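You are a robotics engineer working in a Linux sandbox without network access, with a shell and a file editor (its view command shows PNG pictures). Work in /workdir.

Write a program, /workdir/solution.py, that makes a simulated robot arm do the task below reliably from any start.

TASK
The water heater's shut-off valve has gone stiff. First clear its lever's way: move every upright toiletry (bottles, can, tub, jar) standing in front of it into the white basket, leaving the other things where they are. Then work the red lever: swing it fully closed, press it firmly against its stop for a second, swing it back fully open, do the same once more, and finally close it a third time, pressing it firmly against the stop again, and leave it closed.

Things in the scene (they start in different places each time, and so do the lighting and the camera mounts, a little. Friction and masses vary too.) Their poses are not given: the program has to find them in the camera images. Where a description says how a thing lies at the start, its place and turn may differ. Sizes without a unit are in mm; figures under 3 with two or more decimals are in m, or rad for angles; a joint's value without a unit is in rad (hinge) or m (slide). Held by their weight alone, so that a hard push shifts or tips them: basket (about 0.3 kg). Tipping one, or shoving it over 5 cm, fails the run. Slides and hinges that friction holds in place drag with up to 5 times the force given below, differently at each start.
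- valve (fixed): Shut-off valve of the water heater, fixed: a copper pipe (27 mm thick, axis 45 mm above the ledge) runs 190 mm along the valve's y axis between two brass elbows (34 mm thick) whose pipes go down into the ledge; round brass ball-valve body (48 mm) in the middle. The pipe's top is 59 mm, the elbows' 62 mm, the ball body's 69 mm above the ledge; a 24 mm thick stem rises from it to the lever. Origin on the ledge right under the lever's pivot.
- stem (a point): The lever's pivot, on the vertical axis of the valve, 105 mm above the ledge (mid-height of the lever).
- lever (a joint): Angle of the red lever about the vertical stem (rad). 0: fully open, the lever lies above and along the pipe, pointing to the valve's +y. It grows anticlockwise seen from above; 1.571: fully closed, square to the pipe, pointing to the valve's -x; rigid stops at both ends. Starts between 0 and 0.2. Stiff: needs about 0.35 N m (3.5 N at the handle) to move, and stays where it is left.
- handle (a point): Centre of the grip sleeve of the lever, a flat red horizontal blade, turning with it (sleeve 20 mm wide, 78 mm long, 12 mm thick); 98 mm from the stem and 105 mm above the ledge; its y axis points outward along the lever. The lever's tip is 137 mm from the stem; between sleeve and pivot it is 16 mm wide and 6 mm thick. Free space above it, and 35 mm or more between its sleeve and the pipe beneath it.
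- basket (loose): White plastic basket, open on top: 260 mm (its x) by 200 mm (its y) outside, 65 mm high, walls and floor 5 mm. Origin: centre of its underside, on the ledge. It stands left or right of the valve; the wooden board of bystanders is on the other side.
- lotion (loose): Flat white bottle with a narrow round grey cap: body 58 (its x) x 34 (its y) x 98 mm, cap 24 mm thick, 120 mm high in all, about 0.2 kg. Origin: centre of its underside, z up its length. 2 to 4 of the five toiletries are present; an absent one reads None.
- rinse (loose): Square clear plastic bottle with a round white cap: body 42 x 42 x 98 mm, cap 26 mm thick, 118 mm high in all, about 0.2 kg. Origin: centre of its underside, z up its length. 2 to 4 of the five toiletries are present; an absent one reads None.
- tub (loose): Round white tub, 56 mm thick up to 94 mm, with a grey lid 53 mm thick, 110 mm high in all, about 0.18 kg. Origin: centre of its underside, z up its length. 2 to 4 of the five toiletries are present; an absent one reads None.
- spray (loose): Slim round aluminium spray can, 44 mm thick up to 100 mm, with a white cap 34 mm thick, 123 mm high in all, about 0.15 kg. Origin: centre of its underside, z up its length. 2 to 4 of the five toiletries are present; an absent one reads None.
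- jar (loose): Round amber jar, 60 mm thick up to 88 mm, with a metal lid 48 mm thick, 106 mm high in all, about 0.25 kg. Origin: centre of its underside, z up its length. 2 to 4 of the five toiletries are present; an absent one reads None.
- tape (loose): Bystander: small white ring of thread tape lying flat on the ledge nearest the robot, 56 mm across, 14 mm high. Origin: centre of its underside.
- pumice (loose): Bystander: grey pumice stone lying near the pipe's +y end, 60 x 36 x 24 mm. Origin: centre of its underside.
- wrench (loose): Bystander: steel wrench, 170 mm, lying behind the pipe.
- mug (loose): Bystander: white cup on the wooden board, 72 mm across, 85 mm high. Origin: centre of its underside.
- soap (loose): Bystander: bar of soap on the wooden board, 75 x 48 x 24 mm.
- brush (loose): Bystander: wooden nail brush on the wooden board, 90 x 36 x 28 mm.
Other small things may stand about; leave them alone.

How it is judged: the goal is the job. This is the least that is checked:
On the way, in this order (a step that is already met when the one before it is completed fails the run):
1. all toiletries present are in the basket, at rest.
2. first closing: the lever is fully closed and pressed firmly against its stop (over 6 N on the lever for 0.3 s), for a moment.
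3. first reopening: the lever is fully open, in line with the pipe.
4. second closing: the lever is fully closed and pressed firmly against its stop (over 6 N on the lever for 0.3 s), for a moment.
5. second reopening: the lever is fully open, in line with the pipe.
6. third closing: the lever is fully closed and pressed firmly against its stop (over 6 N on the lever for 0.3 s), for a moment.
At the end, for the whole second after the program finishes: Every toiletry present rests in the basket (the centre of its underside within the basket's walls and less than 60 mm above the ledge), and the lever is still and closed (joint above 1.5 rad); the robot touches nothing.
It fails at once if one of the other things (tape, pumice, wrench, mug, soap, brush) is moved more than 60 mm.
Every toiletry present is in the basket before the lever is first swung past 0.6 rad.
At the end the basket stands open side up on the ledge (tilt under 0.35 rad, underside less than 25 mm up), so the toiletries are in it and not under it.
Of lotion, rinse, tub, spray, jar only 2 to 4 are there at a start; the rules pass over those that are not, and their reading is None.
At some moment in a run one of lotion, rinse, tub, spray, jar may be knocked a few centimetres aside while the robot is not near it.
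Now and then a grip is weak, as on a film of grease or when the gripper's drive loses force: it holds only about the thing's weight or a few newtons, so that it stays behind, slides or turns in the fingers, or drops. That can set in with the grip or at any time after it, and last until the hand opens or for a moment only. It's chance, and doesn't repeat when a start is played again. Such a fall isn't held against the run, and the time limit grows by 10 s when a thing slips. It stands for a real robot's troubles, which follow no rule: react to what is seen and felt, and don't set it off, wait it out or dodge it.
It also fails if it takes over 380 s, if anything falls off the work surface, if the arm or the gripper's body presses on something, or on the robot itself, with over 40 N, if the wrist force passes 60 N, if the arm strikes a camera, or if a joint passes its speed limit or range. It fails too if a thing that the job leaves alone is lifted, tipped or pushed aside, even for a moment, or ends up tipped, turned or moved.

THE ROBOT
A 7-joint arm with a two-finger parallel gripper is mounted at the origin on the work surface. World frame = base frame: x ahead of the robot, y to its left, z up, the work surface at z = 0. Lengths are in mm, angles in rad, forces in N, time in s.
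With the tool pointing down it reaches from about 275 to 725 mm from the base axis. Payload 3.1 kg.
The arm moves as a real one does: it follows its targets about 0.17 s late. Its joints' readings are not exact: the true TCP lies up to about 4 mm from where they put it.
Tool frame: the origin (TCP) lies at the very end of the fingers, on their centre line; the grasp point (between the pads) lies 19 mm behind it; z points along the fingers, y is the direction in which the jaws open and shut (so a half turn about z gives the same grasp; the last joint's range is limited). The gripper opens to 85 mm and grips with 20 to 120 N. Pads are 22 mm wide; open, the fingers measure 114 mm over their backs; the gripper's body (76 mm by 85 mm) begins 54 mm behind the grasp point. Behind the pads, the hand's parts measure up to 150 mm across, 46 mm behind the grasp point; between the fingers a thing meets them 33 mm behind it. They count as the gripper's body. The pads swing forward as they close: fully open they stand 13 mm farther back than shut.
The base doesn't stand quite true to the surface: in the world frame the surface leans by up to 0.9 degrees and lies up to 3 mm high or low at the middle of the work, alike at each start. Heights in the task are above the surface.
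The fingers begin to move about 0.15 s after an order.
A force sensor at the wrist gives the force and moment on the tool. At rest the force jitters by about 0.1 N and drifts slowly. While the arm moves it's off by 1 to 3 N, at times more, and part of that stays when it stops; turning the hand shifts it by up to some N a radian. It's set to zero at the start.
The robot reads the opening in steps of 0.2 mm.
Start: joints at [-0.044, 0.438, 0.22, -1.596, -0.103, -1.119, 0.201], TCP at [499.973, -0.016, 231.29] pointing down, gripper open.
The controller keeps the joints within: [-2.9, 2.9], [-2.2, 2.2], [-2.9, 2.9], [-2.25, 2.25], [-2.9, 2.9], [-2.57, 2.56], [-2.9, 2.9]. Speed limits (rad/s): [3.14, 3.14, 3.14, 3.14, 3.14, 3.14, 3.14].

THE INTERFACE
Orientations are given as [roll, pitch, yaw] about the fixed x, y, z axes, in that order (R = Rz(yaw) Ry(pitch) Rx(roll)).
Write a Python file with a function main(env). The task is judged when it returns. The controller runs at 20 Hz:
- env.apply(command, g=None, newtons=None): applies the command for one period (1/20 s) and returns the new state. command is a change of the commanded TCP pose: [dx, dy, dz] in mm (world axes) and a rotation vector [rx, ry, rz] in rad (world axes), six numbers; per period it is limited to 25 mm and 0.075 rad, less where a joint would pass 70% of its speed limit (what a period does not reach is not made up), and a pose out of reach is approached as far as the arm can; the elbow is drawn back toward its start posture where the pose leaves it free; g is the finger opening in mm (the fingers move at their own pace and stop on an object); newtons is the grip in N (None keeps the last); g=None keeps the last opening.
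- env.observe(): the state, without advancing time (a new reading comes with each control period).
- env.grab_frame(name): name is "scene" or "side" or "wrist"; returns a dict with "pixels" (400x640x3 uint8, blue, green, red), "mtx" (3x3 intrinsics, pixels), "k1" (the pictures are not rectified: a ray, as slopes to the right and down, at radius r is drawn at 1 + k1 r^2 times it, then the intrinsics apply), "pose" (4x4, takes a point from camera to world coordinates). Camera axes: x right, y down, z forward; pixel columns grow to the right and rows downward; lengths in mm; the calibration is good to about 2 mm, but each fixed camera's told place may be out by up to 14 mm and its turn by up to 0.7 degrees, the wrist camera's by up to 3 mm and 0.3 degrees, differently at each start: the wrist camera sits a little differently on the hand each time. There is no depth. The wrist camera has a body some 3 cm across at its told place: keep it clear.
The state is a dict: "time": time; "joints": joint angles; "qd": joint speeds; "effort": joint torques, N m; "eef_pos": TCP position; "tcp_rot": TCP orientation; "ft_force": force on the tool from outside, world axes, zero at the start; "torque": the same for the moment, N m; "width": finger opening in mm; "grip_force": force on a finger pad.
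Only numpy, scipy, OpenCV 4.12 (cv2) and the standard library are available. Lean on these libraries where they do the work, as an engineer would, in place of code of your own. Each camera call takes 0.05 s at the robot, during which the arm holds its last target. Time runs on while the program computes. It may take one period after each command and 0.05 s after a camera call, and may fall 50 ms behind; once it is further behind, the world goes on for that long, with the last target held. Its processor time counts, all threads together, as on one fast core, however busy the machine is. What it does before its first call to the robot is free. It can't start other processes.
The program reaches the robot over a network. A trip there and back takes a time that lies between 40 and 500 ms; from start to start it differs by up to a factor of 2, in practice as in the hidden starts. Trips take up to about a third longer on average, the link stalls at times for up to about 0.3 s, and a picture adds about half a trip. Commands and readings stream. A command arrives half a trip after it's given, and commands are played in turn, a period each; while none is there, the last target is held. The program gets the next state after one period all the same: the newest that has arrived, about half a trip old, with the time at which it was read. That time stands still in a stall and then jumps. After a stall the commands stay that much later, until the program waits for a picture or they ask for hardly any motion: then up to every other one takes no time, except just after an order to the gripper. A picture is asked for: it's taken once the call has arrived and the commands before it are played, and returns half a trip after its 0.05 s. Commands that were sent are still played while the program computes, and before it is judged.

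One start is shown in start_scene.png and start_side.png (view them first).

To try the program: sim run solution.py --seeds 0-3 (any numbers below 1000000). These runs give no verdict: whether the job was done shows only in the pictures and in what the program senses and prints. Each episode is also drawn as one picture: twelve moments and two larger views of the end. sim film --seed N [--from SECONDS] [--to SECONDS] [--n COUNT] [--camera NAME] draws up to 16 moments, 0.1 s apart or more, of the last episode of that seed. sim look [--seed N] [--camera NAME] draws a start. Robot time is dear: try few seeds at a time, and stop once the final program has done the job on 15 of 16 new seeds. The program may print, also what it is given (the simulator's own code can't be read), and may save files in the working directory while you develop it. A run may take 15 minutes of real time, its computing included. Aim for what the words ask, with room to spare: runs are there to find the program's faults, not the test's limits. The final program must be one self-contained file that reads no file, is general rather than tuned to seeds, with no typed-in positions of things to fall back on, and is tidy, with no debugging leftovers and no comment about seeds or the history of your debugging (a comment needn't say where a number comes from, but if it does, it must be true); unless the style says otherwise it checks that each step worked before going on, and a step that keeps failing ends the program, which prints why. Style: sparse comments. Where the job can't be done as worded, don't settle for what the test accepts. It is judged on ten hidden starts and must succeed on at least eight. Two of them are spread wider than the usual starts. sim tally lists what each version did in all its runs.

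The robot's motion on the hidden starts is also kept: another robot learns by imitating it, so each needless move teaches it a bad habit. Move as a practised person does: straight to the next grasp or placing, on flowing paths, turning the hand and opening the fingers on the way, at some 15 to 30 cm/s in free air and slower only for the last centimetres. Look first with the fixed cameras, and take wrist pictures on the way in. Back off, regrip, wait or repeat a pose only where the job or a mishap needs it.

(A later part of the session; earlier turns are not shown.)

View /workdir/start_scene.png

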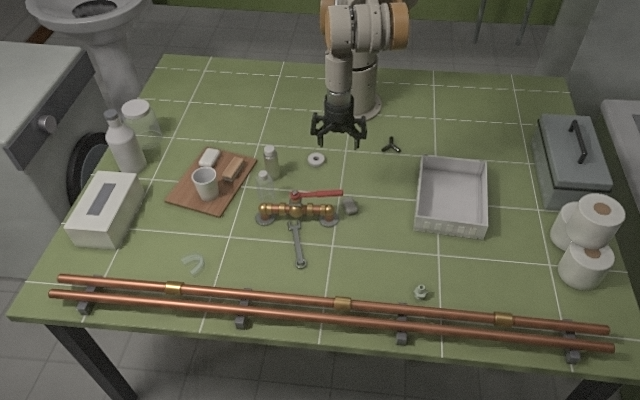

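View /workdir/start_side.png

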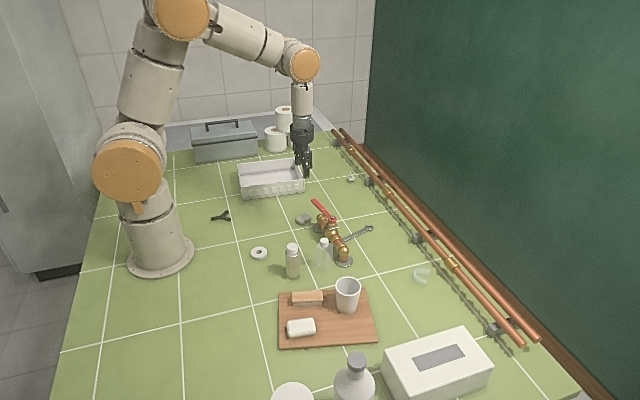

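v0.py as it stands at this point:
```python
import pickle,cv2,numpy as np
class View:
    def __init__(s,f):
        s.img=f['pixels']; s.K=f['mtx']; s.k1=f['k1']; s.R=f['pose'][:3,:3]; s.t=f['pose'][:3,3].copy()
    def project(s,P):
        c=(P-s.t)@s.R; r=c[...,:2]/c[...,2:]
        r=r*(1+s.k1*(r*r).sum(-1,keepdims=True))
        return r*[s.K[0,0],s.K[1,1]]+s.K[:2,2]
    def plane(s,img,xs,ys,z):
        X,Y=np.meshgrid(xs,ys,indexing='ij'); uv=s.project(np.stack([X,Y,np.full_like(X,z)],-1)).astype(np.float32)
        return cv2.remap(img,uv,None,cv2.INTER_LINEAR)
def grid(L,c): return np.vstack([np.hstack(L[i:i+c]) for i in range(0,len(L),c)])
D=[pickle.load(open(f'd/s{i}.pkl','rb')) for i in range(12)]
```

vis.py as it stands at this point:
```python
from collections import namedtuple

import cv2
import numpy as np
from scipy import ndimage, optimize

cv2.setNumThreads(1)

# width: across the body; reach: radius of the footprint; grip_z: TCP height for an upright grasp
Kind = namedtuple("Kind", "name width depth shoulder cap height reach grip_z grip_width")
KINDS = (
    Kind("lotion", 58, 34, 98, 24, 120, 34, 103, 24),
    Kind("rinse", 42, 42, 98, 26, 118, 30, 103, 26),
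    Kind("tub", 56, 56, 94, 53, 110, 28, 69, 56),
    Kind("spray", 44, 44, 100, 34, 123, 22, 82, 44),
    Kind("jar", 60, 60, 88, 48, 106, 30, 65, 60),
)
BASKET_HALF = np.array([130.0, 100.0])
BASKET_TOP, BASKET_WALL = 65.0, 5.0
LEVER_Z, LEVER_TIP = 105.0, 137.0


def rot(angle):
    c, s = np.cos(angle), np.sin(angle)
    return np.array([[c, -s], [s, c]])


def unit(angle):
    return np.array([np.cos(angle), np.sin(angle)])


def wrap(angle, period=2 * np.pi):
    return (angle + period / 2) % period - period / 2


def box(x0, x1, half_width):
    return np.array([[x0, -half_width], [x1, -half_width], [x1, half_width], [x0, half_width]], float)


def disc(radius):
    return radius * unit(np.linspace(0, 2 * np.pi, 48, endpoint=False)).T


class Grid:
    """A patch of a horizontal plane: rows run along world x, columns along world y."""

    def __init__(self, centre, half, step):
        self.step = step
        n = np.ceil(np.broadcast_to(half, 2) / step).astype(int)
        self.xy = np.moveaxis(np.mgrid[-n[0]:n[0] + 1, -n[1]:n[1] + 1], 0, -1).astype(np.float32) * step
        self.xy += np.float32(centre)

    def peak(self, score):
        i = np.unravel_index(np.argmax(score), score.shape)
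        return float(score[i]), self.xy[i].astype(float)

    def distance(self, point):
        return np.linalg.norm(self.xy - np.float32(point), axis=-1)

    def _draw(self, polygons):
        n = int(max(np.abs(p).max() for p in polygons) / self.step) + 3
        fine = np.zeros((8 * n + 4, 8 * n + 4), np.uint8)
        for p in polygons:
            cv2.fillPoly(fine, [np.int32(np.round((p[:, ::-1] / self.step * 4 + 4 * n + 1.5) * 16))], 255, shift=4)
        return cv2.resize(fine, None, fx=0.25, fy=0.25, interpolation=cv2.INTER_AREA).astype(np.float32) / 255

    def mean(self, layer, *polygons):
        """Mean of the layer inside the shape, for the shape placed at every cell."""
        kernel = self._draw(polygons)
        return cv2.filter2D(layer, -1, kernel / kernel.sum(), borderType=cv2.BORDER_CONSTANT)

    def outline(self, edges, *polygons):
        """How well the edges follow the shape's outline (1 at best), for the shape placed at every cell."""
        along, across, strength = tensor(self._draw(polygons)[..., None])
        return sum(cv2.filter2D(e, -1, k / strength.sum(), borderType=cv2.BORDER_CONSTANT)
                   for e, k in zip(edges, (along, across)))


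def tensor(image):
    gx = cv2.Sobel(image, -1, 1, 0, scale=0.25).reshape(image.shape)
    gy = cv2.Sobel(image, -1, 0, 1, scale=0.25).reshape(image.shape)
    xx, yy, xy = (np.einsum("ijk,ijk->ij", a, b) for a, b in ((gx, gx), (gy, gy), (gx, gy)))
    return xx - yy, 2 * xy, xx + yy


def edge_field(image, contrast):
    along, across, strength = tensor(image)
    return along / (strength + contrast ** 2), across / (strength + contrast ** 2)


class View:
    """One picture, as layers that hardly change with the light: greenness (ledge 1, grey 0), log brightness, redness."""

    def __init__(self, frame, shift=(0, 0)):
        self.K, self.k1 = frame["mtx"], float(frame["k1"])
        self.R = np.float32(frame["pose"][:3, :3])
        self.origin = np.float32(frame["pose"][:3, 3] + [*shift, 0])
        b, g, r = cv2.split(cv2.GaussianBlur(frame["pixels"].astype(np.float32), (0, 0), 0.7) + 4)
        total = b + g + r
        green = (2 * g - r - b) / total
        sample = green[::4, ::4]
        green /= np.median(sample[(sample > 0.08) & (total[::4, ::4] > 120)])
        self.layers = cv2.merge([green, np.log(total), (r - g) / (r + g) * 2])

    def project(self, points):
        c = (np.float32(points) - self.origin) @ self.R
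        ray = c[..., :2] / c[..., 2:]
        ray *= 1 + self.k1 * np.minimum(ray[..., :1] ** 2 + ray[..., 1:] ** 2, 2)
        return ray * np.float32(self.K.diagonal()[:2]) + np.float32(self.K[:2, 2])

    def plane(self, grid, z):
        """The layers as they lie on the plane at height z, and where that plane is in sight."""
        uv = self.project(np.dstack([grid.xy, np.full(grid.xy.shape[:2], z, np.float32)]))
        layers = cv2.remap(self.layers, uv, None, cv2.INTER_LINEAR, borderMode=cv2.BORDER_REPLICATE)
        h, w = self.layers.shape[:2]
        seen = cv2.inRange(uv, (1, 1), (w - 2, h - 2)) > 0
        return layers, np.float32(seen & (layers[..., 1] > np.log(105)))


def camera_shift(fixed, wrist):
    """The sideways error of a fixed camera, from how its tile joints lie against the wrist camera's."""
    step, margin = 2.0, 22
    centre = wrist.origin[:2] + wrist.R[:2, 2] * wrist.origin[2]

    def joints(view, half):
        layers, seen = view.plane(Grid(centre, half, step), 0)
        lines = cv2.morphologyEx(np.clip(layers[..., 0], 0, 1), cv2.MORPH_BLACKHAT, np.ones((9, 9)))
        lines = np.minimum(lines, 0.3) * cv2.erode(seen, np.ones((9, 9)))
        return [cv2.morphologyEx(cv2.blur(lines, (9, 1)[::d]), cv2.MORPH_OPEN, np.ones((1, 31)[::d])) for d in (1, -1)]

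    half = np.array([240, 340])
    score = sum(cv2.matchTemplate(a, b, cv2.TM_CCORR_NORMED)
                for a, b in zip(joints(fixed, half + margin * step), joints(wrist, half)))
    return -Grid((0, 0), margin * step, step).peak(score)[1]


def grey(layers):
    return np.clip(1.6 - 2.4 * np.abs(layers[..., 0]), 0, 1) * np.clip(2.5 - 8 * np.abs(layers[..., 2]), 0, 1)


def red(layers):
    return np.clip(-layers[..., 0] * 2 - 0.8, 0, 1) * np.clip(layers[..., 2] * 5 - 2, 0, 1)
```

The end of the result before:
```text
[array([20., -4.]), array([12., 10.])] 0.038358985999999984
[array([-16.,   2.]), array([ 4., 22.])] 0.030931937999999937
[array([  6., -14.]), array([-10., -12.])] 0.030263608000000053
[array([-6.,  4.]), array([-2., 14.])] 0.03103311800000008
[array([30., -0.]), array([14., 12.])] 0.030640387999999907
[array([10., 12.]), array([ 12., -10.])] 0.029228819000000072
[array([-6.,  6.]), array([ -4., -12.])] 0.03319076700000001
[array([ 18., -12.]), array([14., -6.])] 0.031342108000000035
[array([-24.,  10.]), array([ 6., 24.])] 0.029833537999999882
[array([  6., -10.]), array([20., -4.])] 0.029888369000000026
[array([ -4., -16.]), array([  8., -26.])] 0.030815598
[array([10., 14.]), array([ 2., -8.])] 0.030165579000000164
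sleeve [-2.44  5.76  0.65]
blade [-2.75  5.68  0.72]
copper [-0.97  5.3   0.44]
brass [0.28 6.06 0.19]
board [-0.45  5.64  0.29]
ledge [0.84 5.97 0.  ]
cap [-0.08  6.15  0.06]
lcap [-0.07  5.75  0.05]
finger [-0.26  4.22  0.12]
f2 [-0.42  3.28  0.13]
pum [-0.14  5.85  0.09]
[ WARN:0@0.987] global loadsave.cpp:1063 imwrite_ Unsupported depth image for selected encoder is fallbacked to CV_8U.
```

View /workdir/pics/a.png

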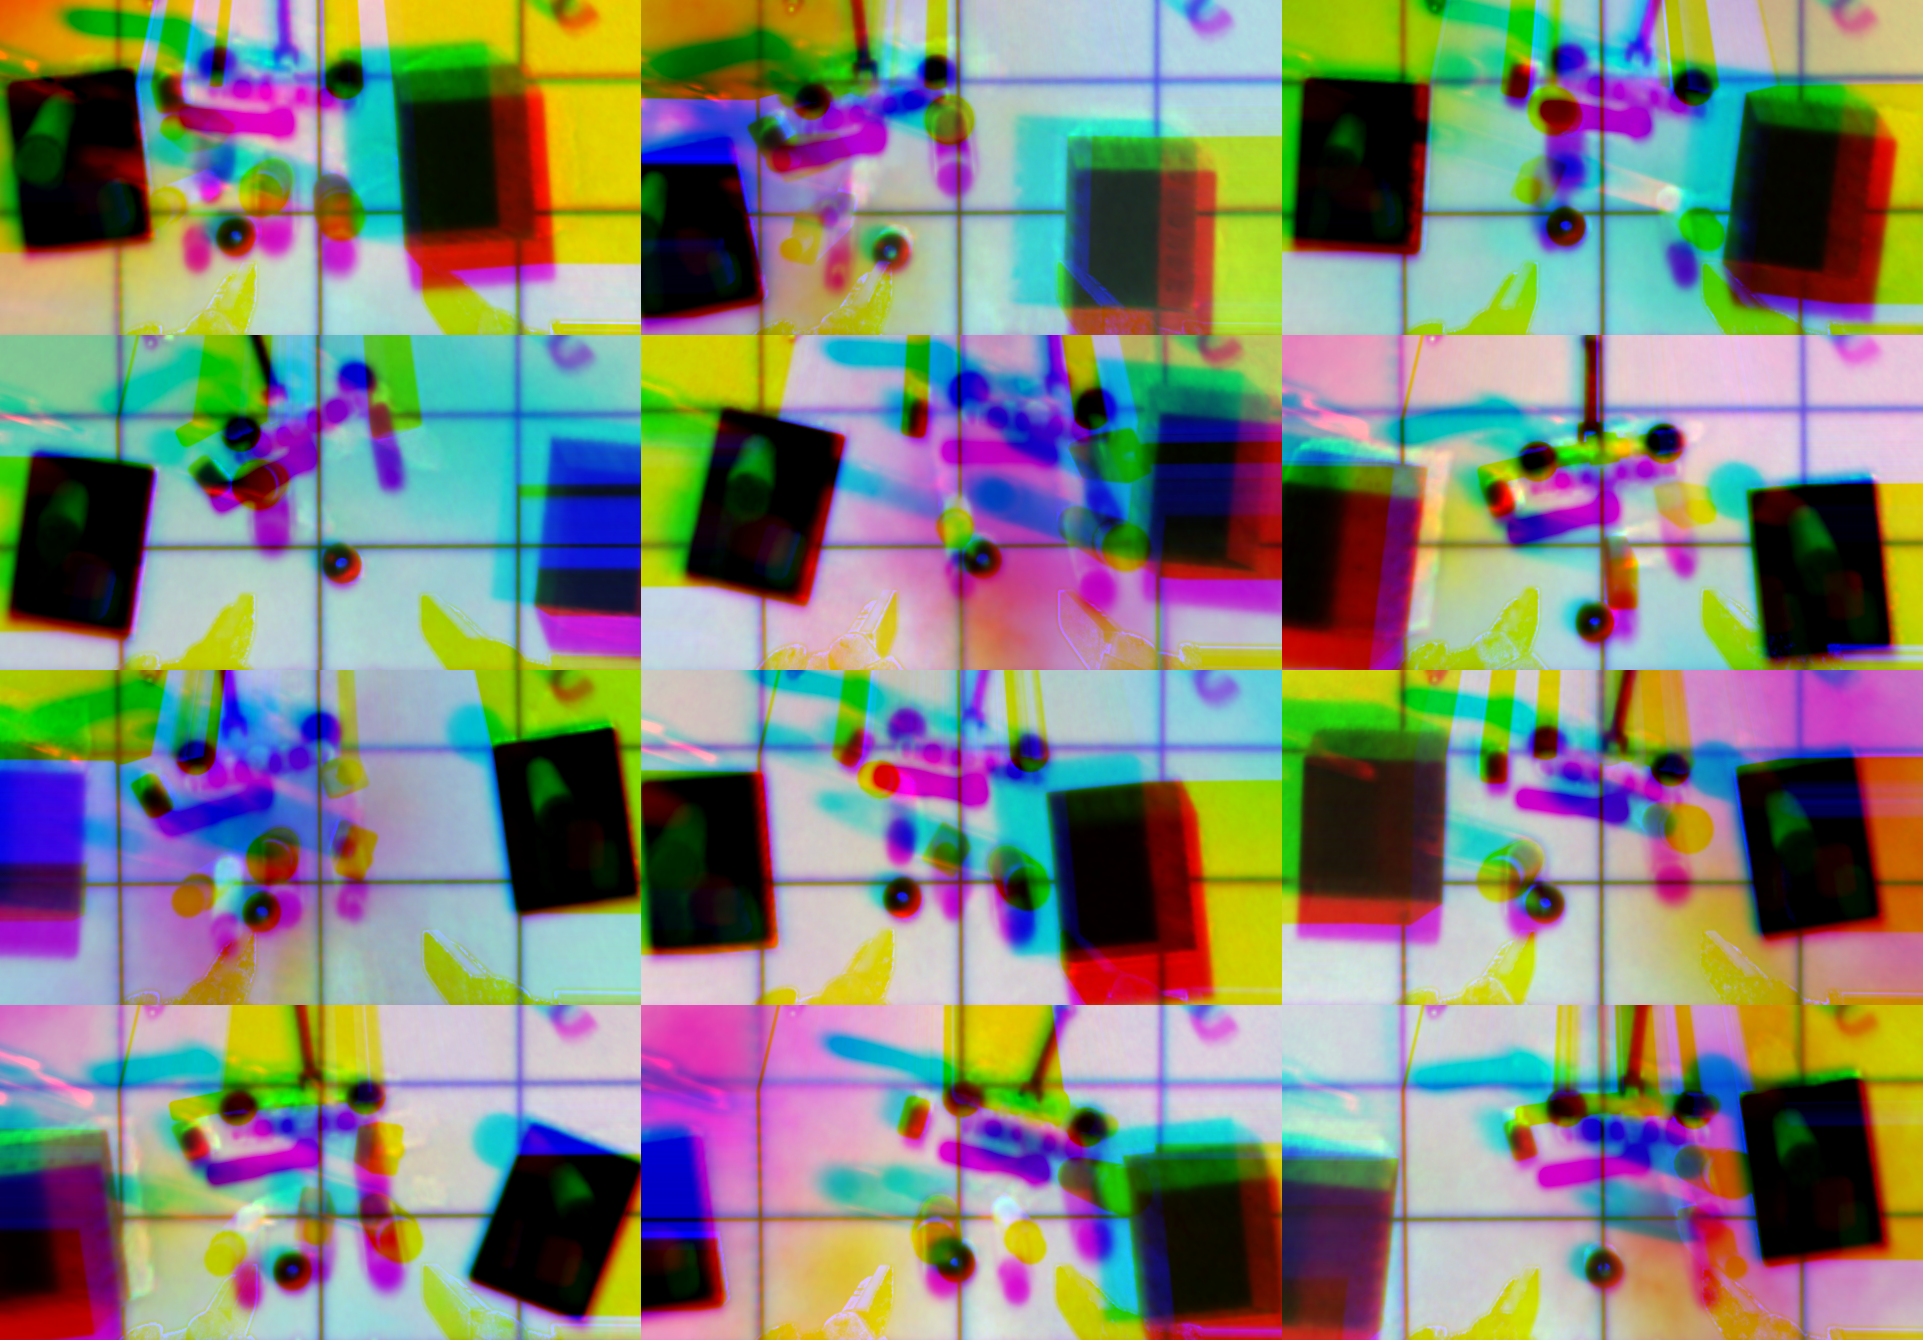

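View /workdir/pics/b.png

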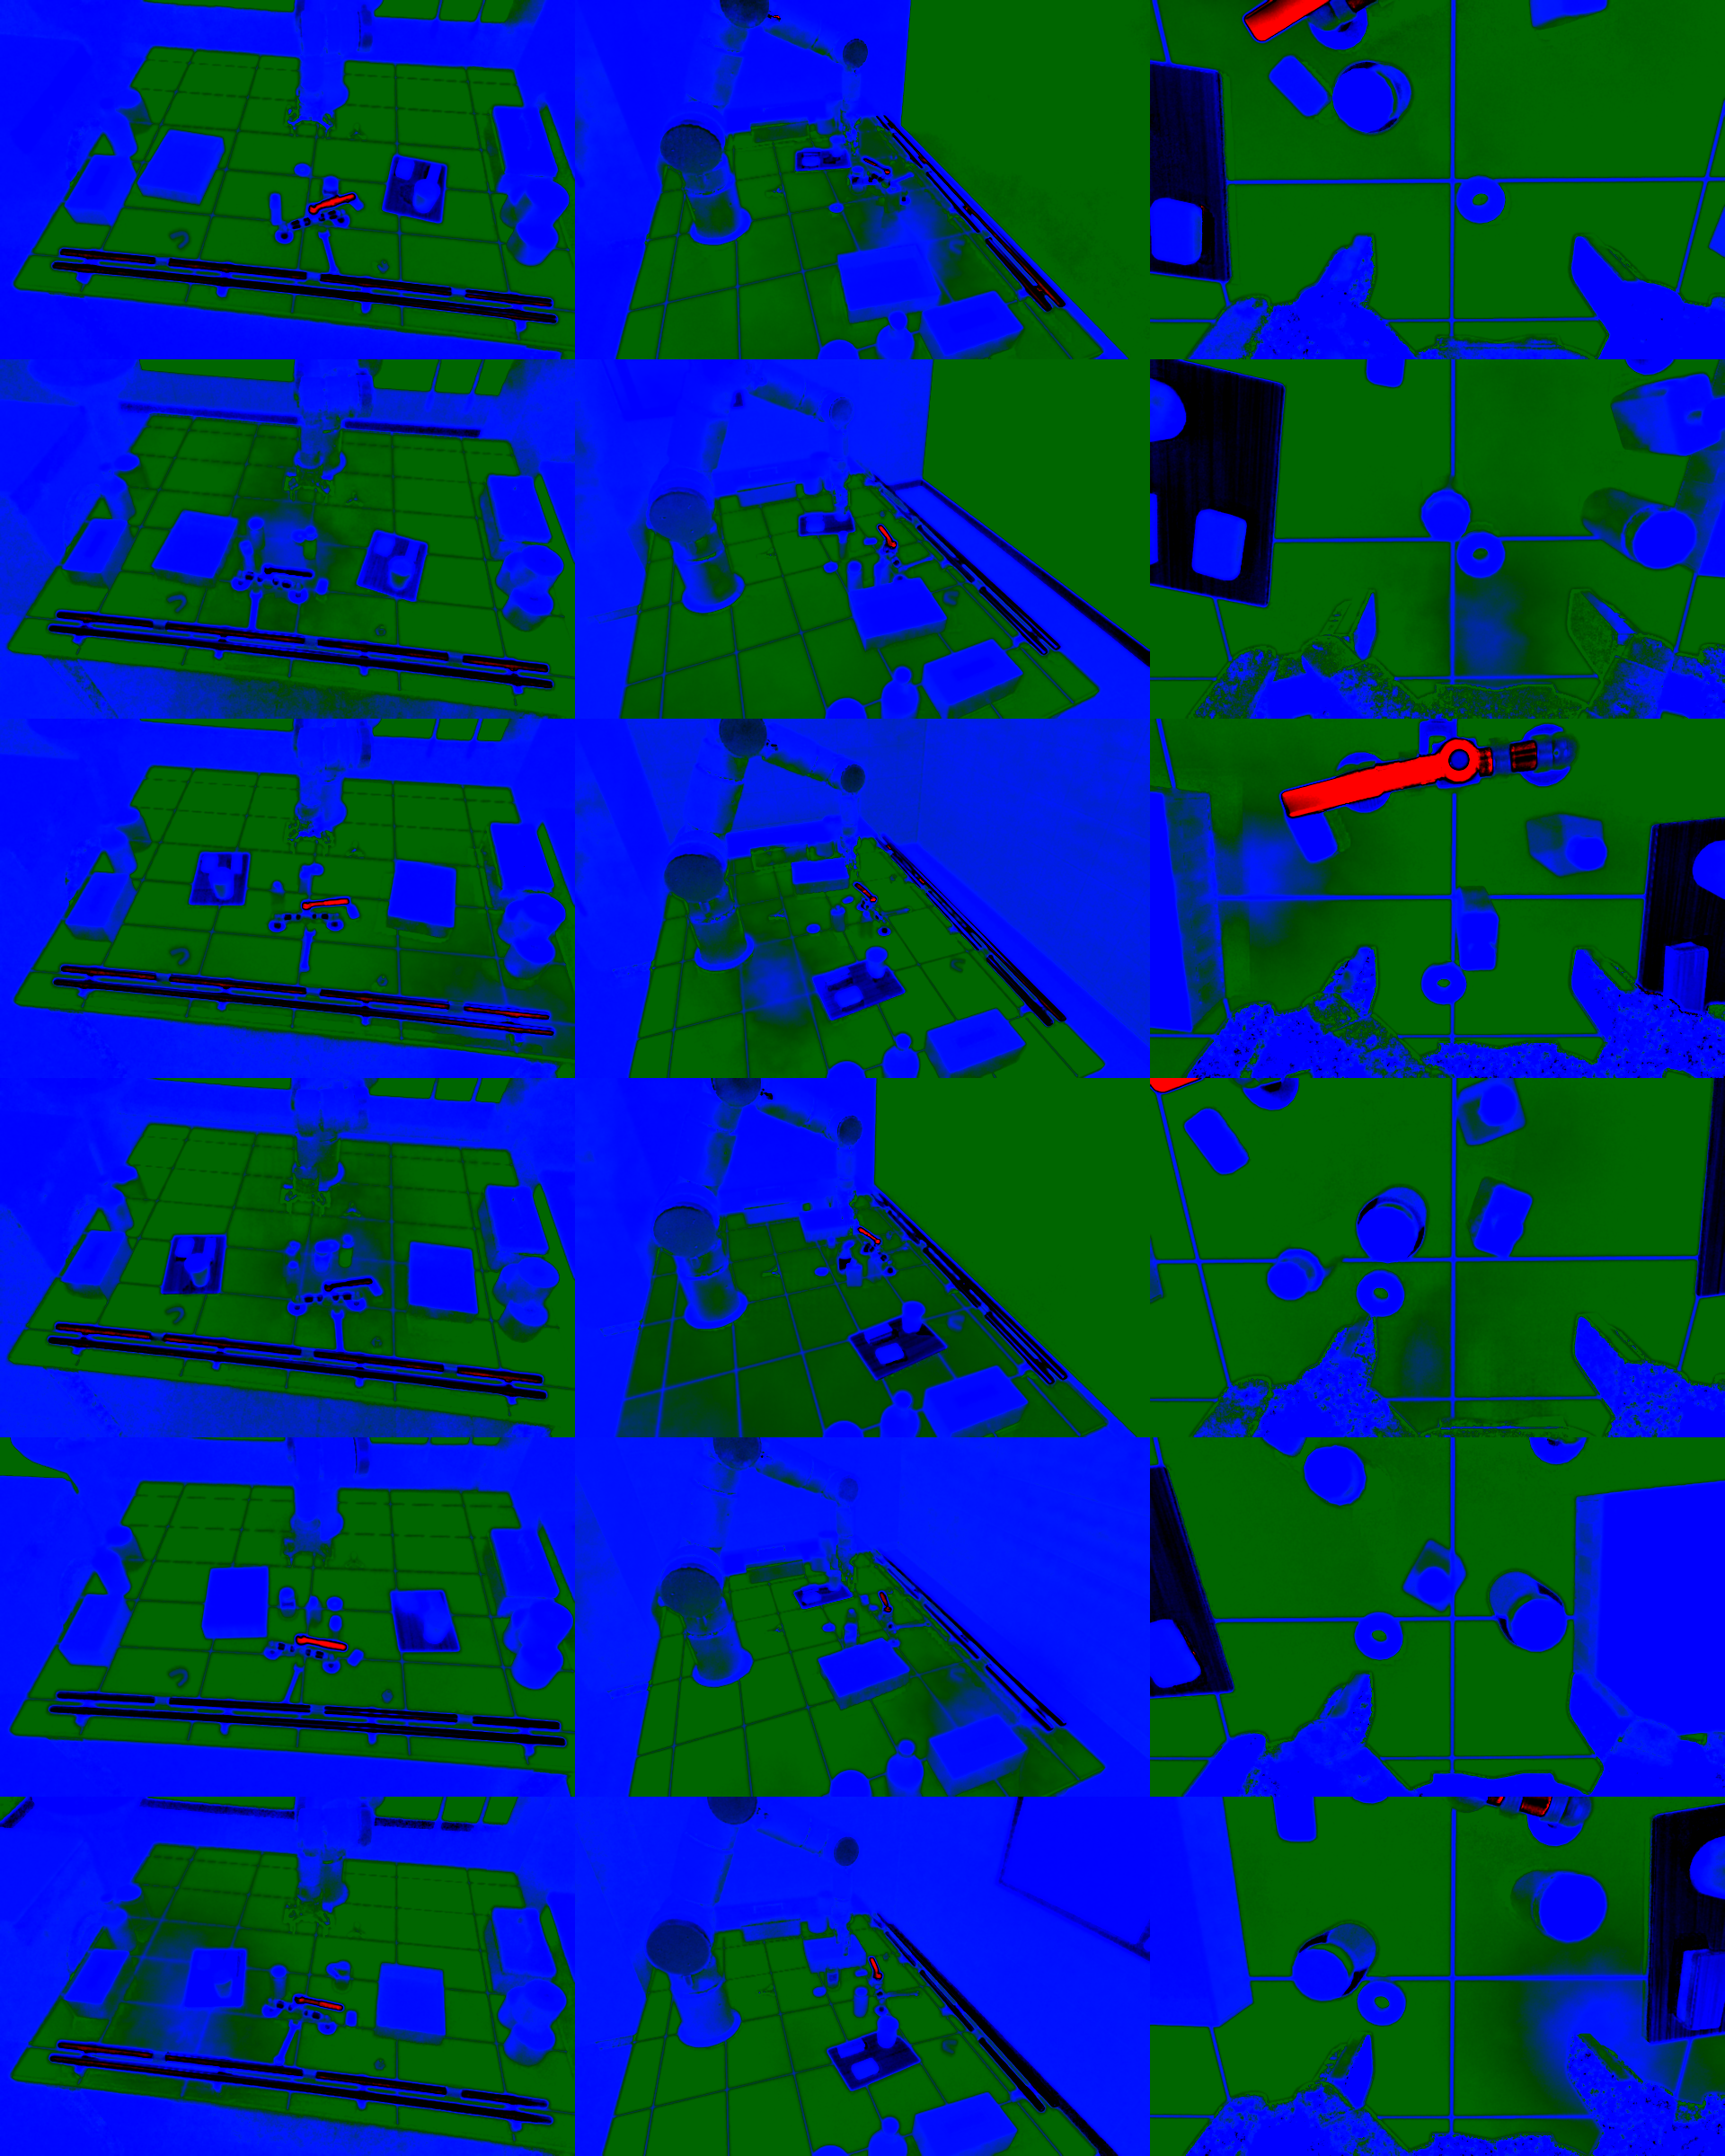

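```bash
cd /workdir; python3 - <<'E'
s=open('vis.py').read()
s=s.replace('''self.layers = cv2.merge([green, np.log(total), (r - g) / (r + g) * 2])''','''self.layers = cv2.merge([green, np.log(total), (r - b) / total, (r - g - 2 * np.abs(g - b)) / total])''')
s=s.replace('log brightness, redness','log brightness, warmth, redness')
s=s[:s.index('def grey(')]+'''def grey(layers):
    return np.clip(1.6 - 2.4 * np.abs(layers[..., 0]), 0, 1) * np.clip(2.5 - 18 * np.abs(layers[..., 2]), 0, 1)


def red(layers):
    return np.clip(layers[..., 3] * 12 - 0.4, 0, 1)


def brass(layers):
    return np.clip(layers[..., 2] * 15 - 1.8, 0, 1) * np.clip(3 - 3.5 * layers[..., 0], 0, 1) * (1 - red(layers))


def edges(layers, contrast=0.12):
    return edge_field(np.dstack([np.clip(layers[..., 0], -0.5, 1.2) * 0.7, layers[..., 1]]), contrast)


def turned(shape, angle):
    return [p @ rot(angle).T for p in shape]


def best_turn(grid, angles, score):
    """(score, place, angle) at the top of the score maps score(angle)."""
    return max(((*grid.peak(score(a)), a) for a in angles), key=lambda r: r[0])


def lever_shape(margin=0.0):
    return [disc(15 + margin), box(0, 60, 8 + margin), box(59 - margin, LEVER_TIP + margin, 10 + margin)]


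def fit_lever(views, grid, angles):
    mask = sum(red(v.plane(grid, LEVER_Z + 3)[0]) * v.plane(grid, LEVER_Z + 3)[1] for v in views) / len(views)
    return best_turn(grid, angles, lambda a: 2 * grid.mean(mask, *turned(lever_shape(), a))
                     - 1.5 * grid.mean(mask, *turned(lever_shape(6), a)))


def fit_pipe(views, pivot, angles):
    """The direction of the valve's +y axis."""
    grid = Grid(pivot, 135, 1.5)
    mask = sum(brass(v.plane(grid, 45)[0]) for v in views)
    offset = grid.xy - np.float32(pivot)
    best = []
    for a in angles:
        local = offset @ np.float32(rot(a))
        side = np.abs(local[..., 1:] - np.float32([-3, 0, 3]))
        weight = np.clip((19 - side) / 6, -0.5, 1) * (side < 28)
        best.append(np.einsum("ij,ijk->k", mask * (np.abs(local[..., 0]) < 112), weight).max())
    return angles[np.argmax(best)]


def fit_basket(views, pivot):
    def search(grid, angles):
        planes = [v.plane(grid, BASKET_TOP)[0] for v in views]
        inside = np.min([grey(p) for p in planes], axis=0)
        field = np.mean([edges(p) for p in planes], axis=0)
        rim = box(-BASKET_HALF[0] + 1, BASKET_HALF[0] - 1, BASKET_HALF[1] - 1)
        return best_turn(grid, angles, lambda a: grid.mean(inside, *turned([rim], a))
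                         + 1.5 * grid.outline(field, *turned([rim], a)))

    _, centre, angle = search(Grid(pivot - [100, 0], (380, 640), 7), np.arange(-1.57, 1.57, 0.08))
    return search(Grid(centre, 190, 2), angle + np.arange(-0.08, 0.081, 0.02))


def cap_score(view, grid, kind, step):
    """How much like this kind's cap the picture is at each cell, and where the cap would be in sight."""
    layers, seen = view.plane(grid, kind.height)
    r = kind.cap / 2
    ring = grid.outline(edges(layers), disc(r))
    face = grid.mean(grey(layers), disc(r - 2))
    return ring * face, grid.mean(seen, disc(r))
'''
open('vis.py','w').write(s)
E
cat > t1.py <<'E'
from v0 import D,grid
from vis import *
import time
np.set_printoptions(suppress=True,precision=2,linewidth=200)
L=[]
for i,d in enumerate(D):
    w=View(d['wrist']); F=[View(d[n],camera_shift(View(d[n]),w)) for n in ('scene','side')]
    t=time.process_time()
    s,p,a=fit_lever(F,Grid((600,0),(280,400),4),np.pi/2+np.arange(-.8,1,.08))
    s,p,a=fit_lever(F,Grid(p,165,2),a+np.arange(-.08,.081,.02))
    t1=time.process_time()
    y=fit_pipe(F,p,a+np.arange(-.3,.1,.015)); t2=time.process_time()
    b=fit_basket(F,p); t3=time.process_time()
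    print(i,'lever',round(s,2),p,round(a-1.571,2),'yaw',round(y-1.571,2),'basket',b,np.diff([t,t1,t2,t3]))
    g=Grid(p-[130,0],(150,220),1.5)
    for k in KINDS:
        m=[cap_score(v,g,k,1) for v in (w,*F)]
        f=[cv2.dilate(x[0],np.ones((5,5))) for x in m[1:]]
        vis=m[0][1]>.9
        tot=np.where(vis,(2*m[0][0]+f[0]+f[1])/4,(f[0]+f[1])/2)
        out=[]
        for j in range(2):
            ix=np.unravel_index(tot.argmax(),tot.shape); out.append(f"{tot[ix]:.2f} {(g.xy[ix]-p)@rot(y-1.571)//1} w{m[0][0][ix]:.2f}{'' if vis[ix] else '?'} {f[0][ix]:.2f} {f[1][ix]:.2f}"); tot[g.distance(g.xy[ix])<25]=0
        print('   ',k.name.ljust(7),' | '.join(out))
    im=d['scene']['pixels'].copy(); im=cv2.resize(im,None,fx=2,fy=2)
    def poly(P,z): cv2.polylines(im,[np.int32(F[0].project(np.c_[P,np.full(len(P),z)])*2+.5)],True,(255,0,0),1)
    for q in turned(lever_shape(),a): poly(q+p,108)
    poly(box(-112,112,14)@rot(y).T+p,45); poly(box(-130,130,100)@rot(b[2]).T+b[1],65)
    L.append(im[220:560,300:1060])
cv2.imwrite('pics/a.png',grid(L,3))
E
python3 t1.py
```

View /workdir/pics/a.png

```text
0 lever 0.49 [660.  52.] -0.1 yaw -0.13 basket (1.8519725799560547, array([ 533., -219.]), np.float64(0.07000000000000138)) [0.11 0.01 0.19]
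    lotion  0.60 [-97.  90.] w0.87 0.40 0.25 | 0.35 [-181.  101.] w0.38 0.34 0.30
    rinse   0.60 [-97.  91.] w0.81 0.55 0.22 | 0.43 [-183.  101.] w0.44 0.42 0.40
    tub     0.60 [-165.  -92.] w0.74 0.37 0.56 | 0.46 [-152.   -8.] w0.61 0.29 0.32
    spray   0.56 [-182.   95.] w0.59 0.55 0.51 | 0.31 [-197.   12.] w0.61 0.00 0.03
    jar     0.60 [-168.  -92.] w0.70 0.44 0.57 | 0.59 [-155.   -4.] w0.75 0.38 0.49
1 lever 0.5 [642. 126.] 0.24 yaw 0.21 basket (1.7112557888031006, array([ 435., -254.]), np.float64(-0.029999999999998694)) [0.11 0.01 0.2 ]
    lotion  0.59 [-84.  82.] w0.76 0.65 0.21 | 0.47 [-174.   89.] w0.72 0.26 0.18
    rinse   0.53 [-85.  83.] w0.65 0.60 0.24 | 0.36 [-175.   90.] w0.54 0.21 0.15
    tub     0.53 [-79. -96.] w0.84 0.39 0.05 | 0.16 [-298. -101.] w0.00? 0.00 0.32
    spray   0.26 [-71. -91.] w0.38 0.28 0.01 | 0.20 [-85.  74.] w0.26 0.11 0.17
    jar     0.63 [-78. -94.] w0.89 0.65 0.08 | 0.21 [-294.  -98.] w0.00? 0.00 0.41
2 lever 0.48 [664. -44.] -0.14 yaw -0.22 basket (1.9038028717041016, array([ 492., -301.]), np.float64(-0.12999999999999878)) [0.11 0.01 0.2 ]
    lotion  0.70 [-175.   89.] w0.86 0.37 0.71 | 0.35 [-180. -103.] w0.36 0.30 0.40
    rinse   0.66 [-176.   89.] w0.80 0.36 0.66 | 0.39 [-179. -102.] w0.38 0.35 0.43
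    tub     0.57 [-90.  83.] w0.81 0.38 0.30 | 0.28 [-174.  -98.] w0.35 0.23 0.20
    spray   0.53 [-179.  -96.] w0.64 0.43 0.40 | 0.31 [-201.   43.] w0.61 0.00 0.00
    jar     0.54 [-89.  85.] w0.68 0.46 0.35 | 0.38 [-178. -101.] w0.51 0.24 0.25
3 lever 0.46 [666.  30.] 0.48 yaw 0.45 basket (1.7978137731552124, array([ 480., -436.]), np.float64(-0.08999999999999876)) [0.11 0.01 0.2 ]
    lotion  0.32 [ -60. -104.] w-0.11? 0.46 0.19 | 0.25 [-66. 121.] w0.48 -0.00 0.02
    rinse   0.35 [-66. -96.] w0.03? 0.46 0.24 | 0.25 [-64. 122.] w0.49 0.00 0.02
    tub     0.48 [-85.  85.] w0.65 0.26 0.38 | 0.19 [-319.  -48.] w-0.04? 0.00 0.38
    spray   0.34 [-67. -98.] w-0.09? 0.48 0.21 | 0.25 [-194.   40.] w0.49 0.00 0.00
    jar     0.66 [-84.  90.] w0.81 0.43 0.57 | 0.26 [-315.  -45.] w-0.03? 0.00 0.52
4 lever 0.38 [ 664. -108.] -0.1 yaw -0.15 basket (1.813396692276001, array([ 559., -362.]), np.float64(-0.08999999999999876)) [0.11 0.02 0.2 ]
    lotion  0.35 [-170.   97.] w0.33 0.36 0.37 | 0.35 [-39. -84.] w0.02? 0.58 0.12
    rinse   0.39 [-172.   96.] w0.37 0.45 0.36 | 0.25 [ -67. -101.] w0.13? 0.19 0.32
    tub     0.46 [-166.  -87.] w0.62 0.30 0.29 | 0.24 [-248.  -79.] w-0.02? 0.00 0.48
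    spray   0.60 [-172.   94.] w0.62 0.58 0.58 | 0.32 [-196.   63.] w0.63 0.02 -0.02
    jar     0.55 [-168.  -89.] w0.73 0.33 0.41 | 0.32 [-249.  -72.] w-0.03? 0.00 0.64
5 lever 0.64 [600.   4.] 0.26 yaw 0.14 basket (1.8457398414611816, array([462., 380.]), np.float64(-0.14999999999999877)) [0.11 0.02 0.19]
    lotion  0.66 [-87. -91.] w0.77 0.53 0.56 | 0.38 [-162.   -2.] w0.63 0.13 0.11
    rinse   0.66 [-87. -93.] w0.66 0.60 0.70 | 0.36 [-152.   -3.] w0.50 0.35 0.09
    tub     0.20 [-153.   -2.] w0.32 0.07 0.10 | 0.15 [-155.   36.] w0.01 0.57 0.00
    spray   0.34 [-181.   34.] w0.68 0.00 -0.00 | 0.29 [-154.    1.] w0.55 0.02 0.02
    jar     0.23 [-189.   34.] w0.47 -0.03 0.00 | 0.21 [-157.    3.] w0.28 0.17 0.12
6 lever 0.47 [662.  94.] 0.28 yaw 0.22 basket (1.7013452053070068, array([536., 448.]), np.float64(-0.0699999999999987)) [0.11 0.01 0.19]
    lotion  0.70 [ -84. -103.] w0.74 0.75 0.57 | 0.43 [-170.  -95.] w0.57 0.26 0.34
    rinse   0.67 [ -84. -103.] w0.68 0.75 0.58 | 0.41 [-170.  -95.] w0.58 0.19 0.28
    tub     0.51 [-156.   -6.] w0.69 0.56 0.11 | 0.20 [-168.  -92.] w0.30 0.13 0.05
    spray   0.51 [-175.   83.] w0.71 0.40 0.24 | 0.33 [ -89. -104.] w0.34 0.32 0.30
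    jar     0.64 [-160.    0.] w0.78 0.80 0.18 | 0.29 [-176.   85.] w0.45 0.21 0.07
7 lever 0.64 [670. -10.] -0.16 yaw -0.22 basket (1.8884613513946533, array([ 467., -241.]), np.float64(0.09000000000000144)) [0.11 0.01 0.2 ]
    lotion  0.56 [-156.   -3.] w0.72 0.43 0.37 | 0.31 [-98.  82.] w0.34 0.35 0.19
    rinse   0.57 [-158.   -3.] w0.71 0.44 0.41 | 0.35 [-94.  88.] w0.38 0.30 0.31
    tub     0.41 [-169.  -95.] w0.54 0.38 0.19 | 0.19 [-88.  78.] w0.23 0.27 0.04
    spray   0.57 [-94.  83.] w0.69 0.55 0.37 | 0.27 [-206.   29.] w0.54 0.00 0.00
    jar     0.61 [-173.  -98.] w0.78 0.45 0.40 | 0.33 [-93.  83.] w0.44 0.34 0.07
8 lever 0.57 [640. -14.] -0.16 yaw -0.22 basket (1.7252898216247559, array([554., 333.]), np.float64(-0.0499999999999987)) [0.11 0.01 0.19]
    lotion  0.25 [-66. 117.] w0.48 0.00 0.04 | 0.19 [-181.   44.] w0.32 0.00 0.13
    rinse   0.27 [-65. 117.] w0.53 0.00 0.03 | 0.21 [-190.   43.] w0.38 0.00 0.09
    tub     0.54 [-79. -93.] w0.76 0.38 0.27 | 0.32 [-172.   89.] w0.52 0.16 0.09
    spray   0.31 [-182.   37.] w0.57 0.00 0.11 | 0.22 [-167.   91.] w0.34 0.22 -0.02
    jar     0.53 [-79. -93.] w0.67 0.46 0.33 | 0.50 [-177.   92.] w0.72 0.31 0.26
9 lever 0.39 [628.  26.] 0.22 yaw 0.07 basket (1.8060927391052246, array([442., 397.]), np.float64(0.13000000000000145)) [0.11 0.01 0.19]
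    lotion  0.56 [-154.   -6.] w0.77 0.42 0.30 | 0.36 [-179.   90.] w0.37 0.38 0.33
    rinse   0.53 [-155.   -6.] w0.65 0.40 0.41 | 0.42 [-176.   90.] w0.40 0.49 0.41
    tub     0.41 [-170.  -94.] w0.59 0.33 0.11 | 0.29 [-73. -78.] w0.60 0.02 -0.04
    spray   0.66 [-173.   91.] w0.68 0.64 0.66 | 0.33 [-190.   20.] w0.65 0.00 0.00
    jar     0.62 [-175.  -97.] w0.79 0.43 0.45 | 0.34 [-174.   93.] w0.52 0.25 0.06
10 lever 0.22 [610. -92.] -0.26 yaw -0.26 basket (1.6180027723312378, array([ 428., -363.]), np.float64(0.11000000000000144)) [0.11 0.01 0.19]
    lotion  0.40 [-154.  -17.] w0.41 0.41 0.38 | 0.26 [-66. 136.] w0.52 0.00 0.00
    rinse   0.46 [-153.  -16.] w0.44 0.52 0.44 | 0.27 [-184.   50.] w0.47 -0.00 0.15
    tub     0.41 [ -73. -100.] w0.59 0.40 0.07 | 0.35 [-171.   81.] w0.50 0.32 0.07
    spray   0.59 [-152.  -13.] w0.66 0.68 0.35 | 0.25 [-186.   56.] w0.48 -0.00 0.05
    jar     0.47 [-175.   80.] w0.63 0.44 0.20 | 0.44 [ -72. -103.] w0.55 0.46 0.23
11 lever 0.42 [618. -38.] 0.16 yaw -0.02 basket (1.6072741746902466, array([425., 417.]), np.float64(-0.10999999999999877)) [0.11 0.01 0.19]
    lotion  0.43 [-177.  -96.] w0.69 0.22 0.12 | 0.24 [-61. 121.] w0.49 0.00 0.00
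    rinse   0.36 [-178.  -97.] w0.56 0.19 0.14 | 0.25 [-60. 123.] w0.49 0.00 0.00
    tub     0.48 [-85. -97.] w0.59 0.50 0.24 | 0.22 [-261.  -88.] w-0.00? -0.00 0.44
    spray   0.31 [-179.   38.] w0.62 -0.00 0.00 | 0.22 [-253. -103.] w-0.07? 0.00 0.43
    jar     0.51 [ -85. -100.] w0.61 0.57 0.26 | 0.26 [-252.  -88.] w0.01? -0.00 0.53
```

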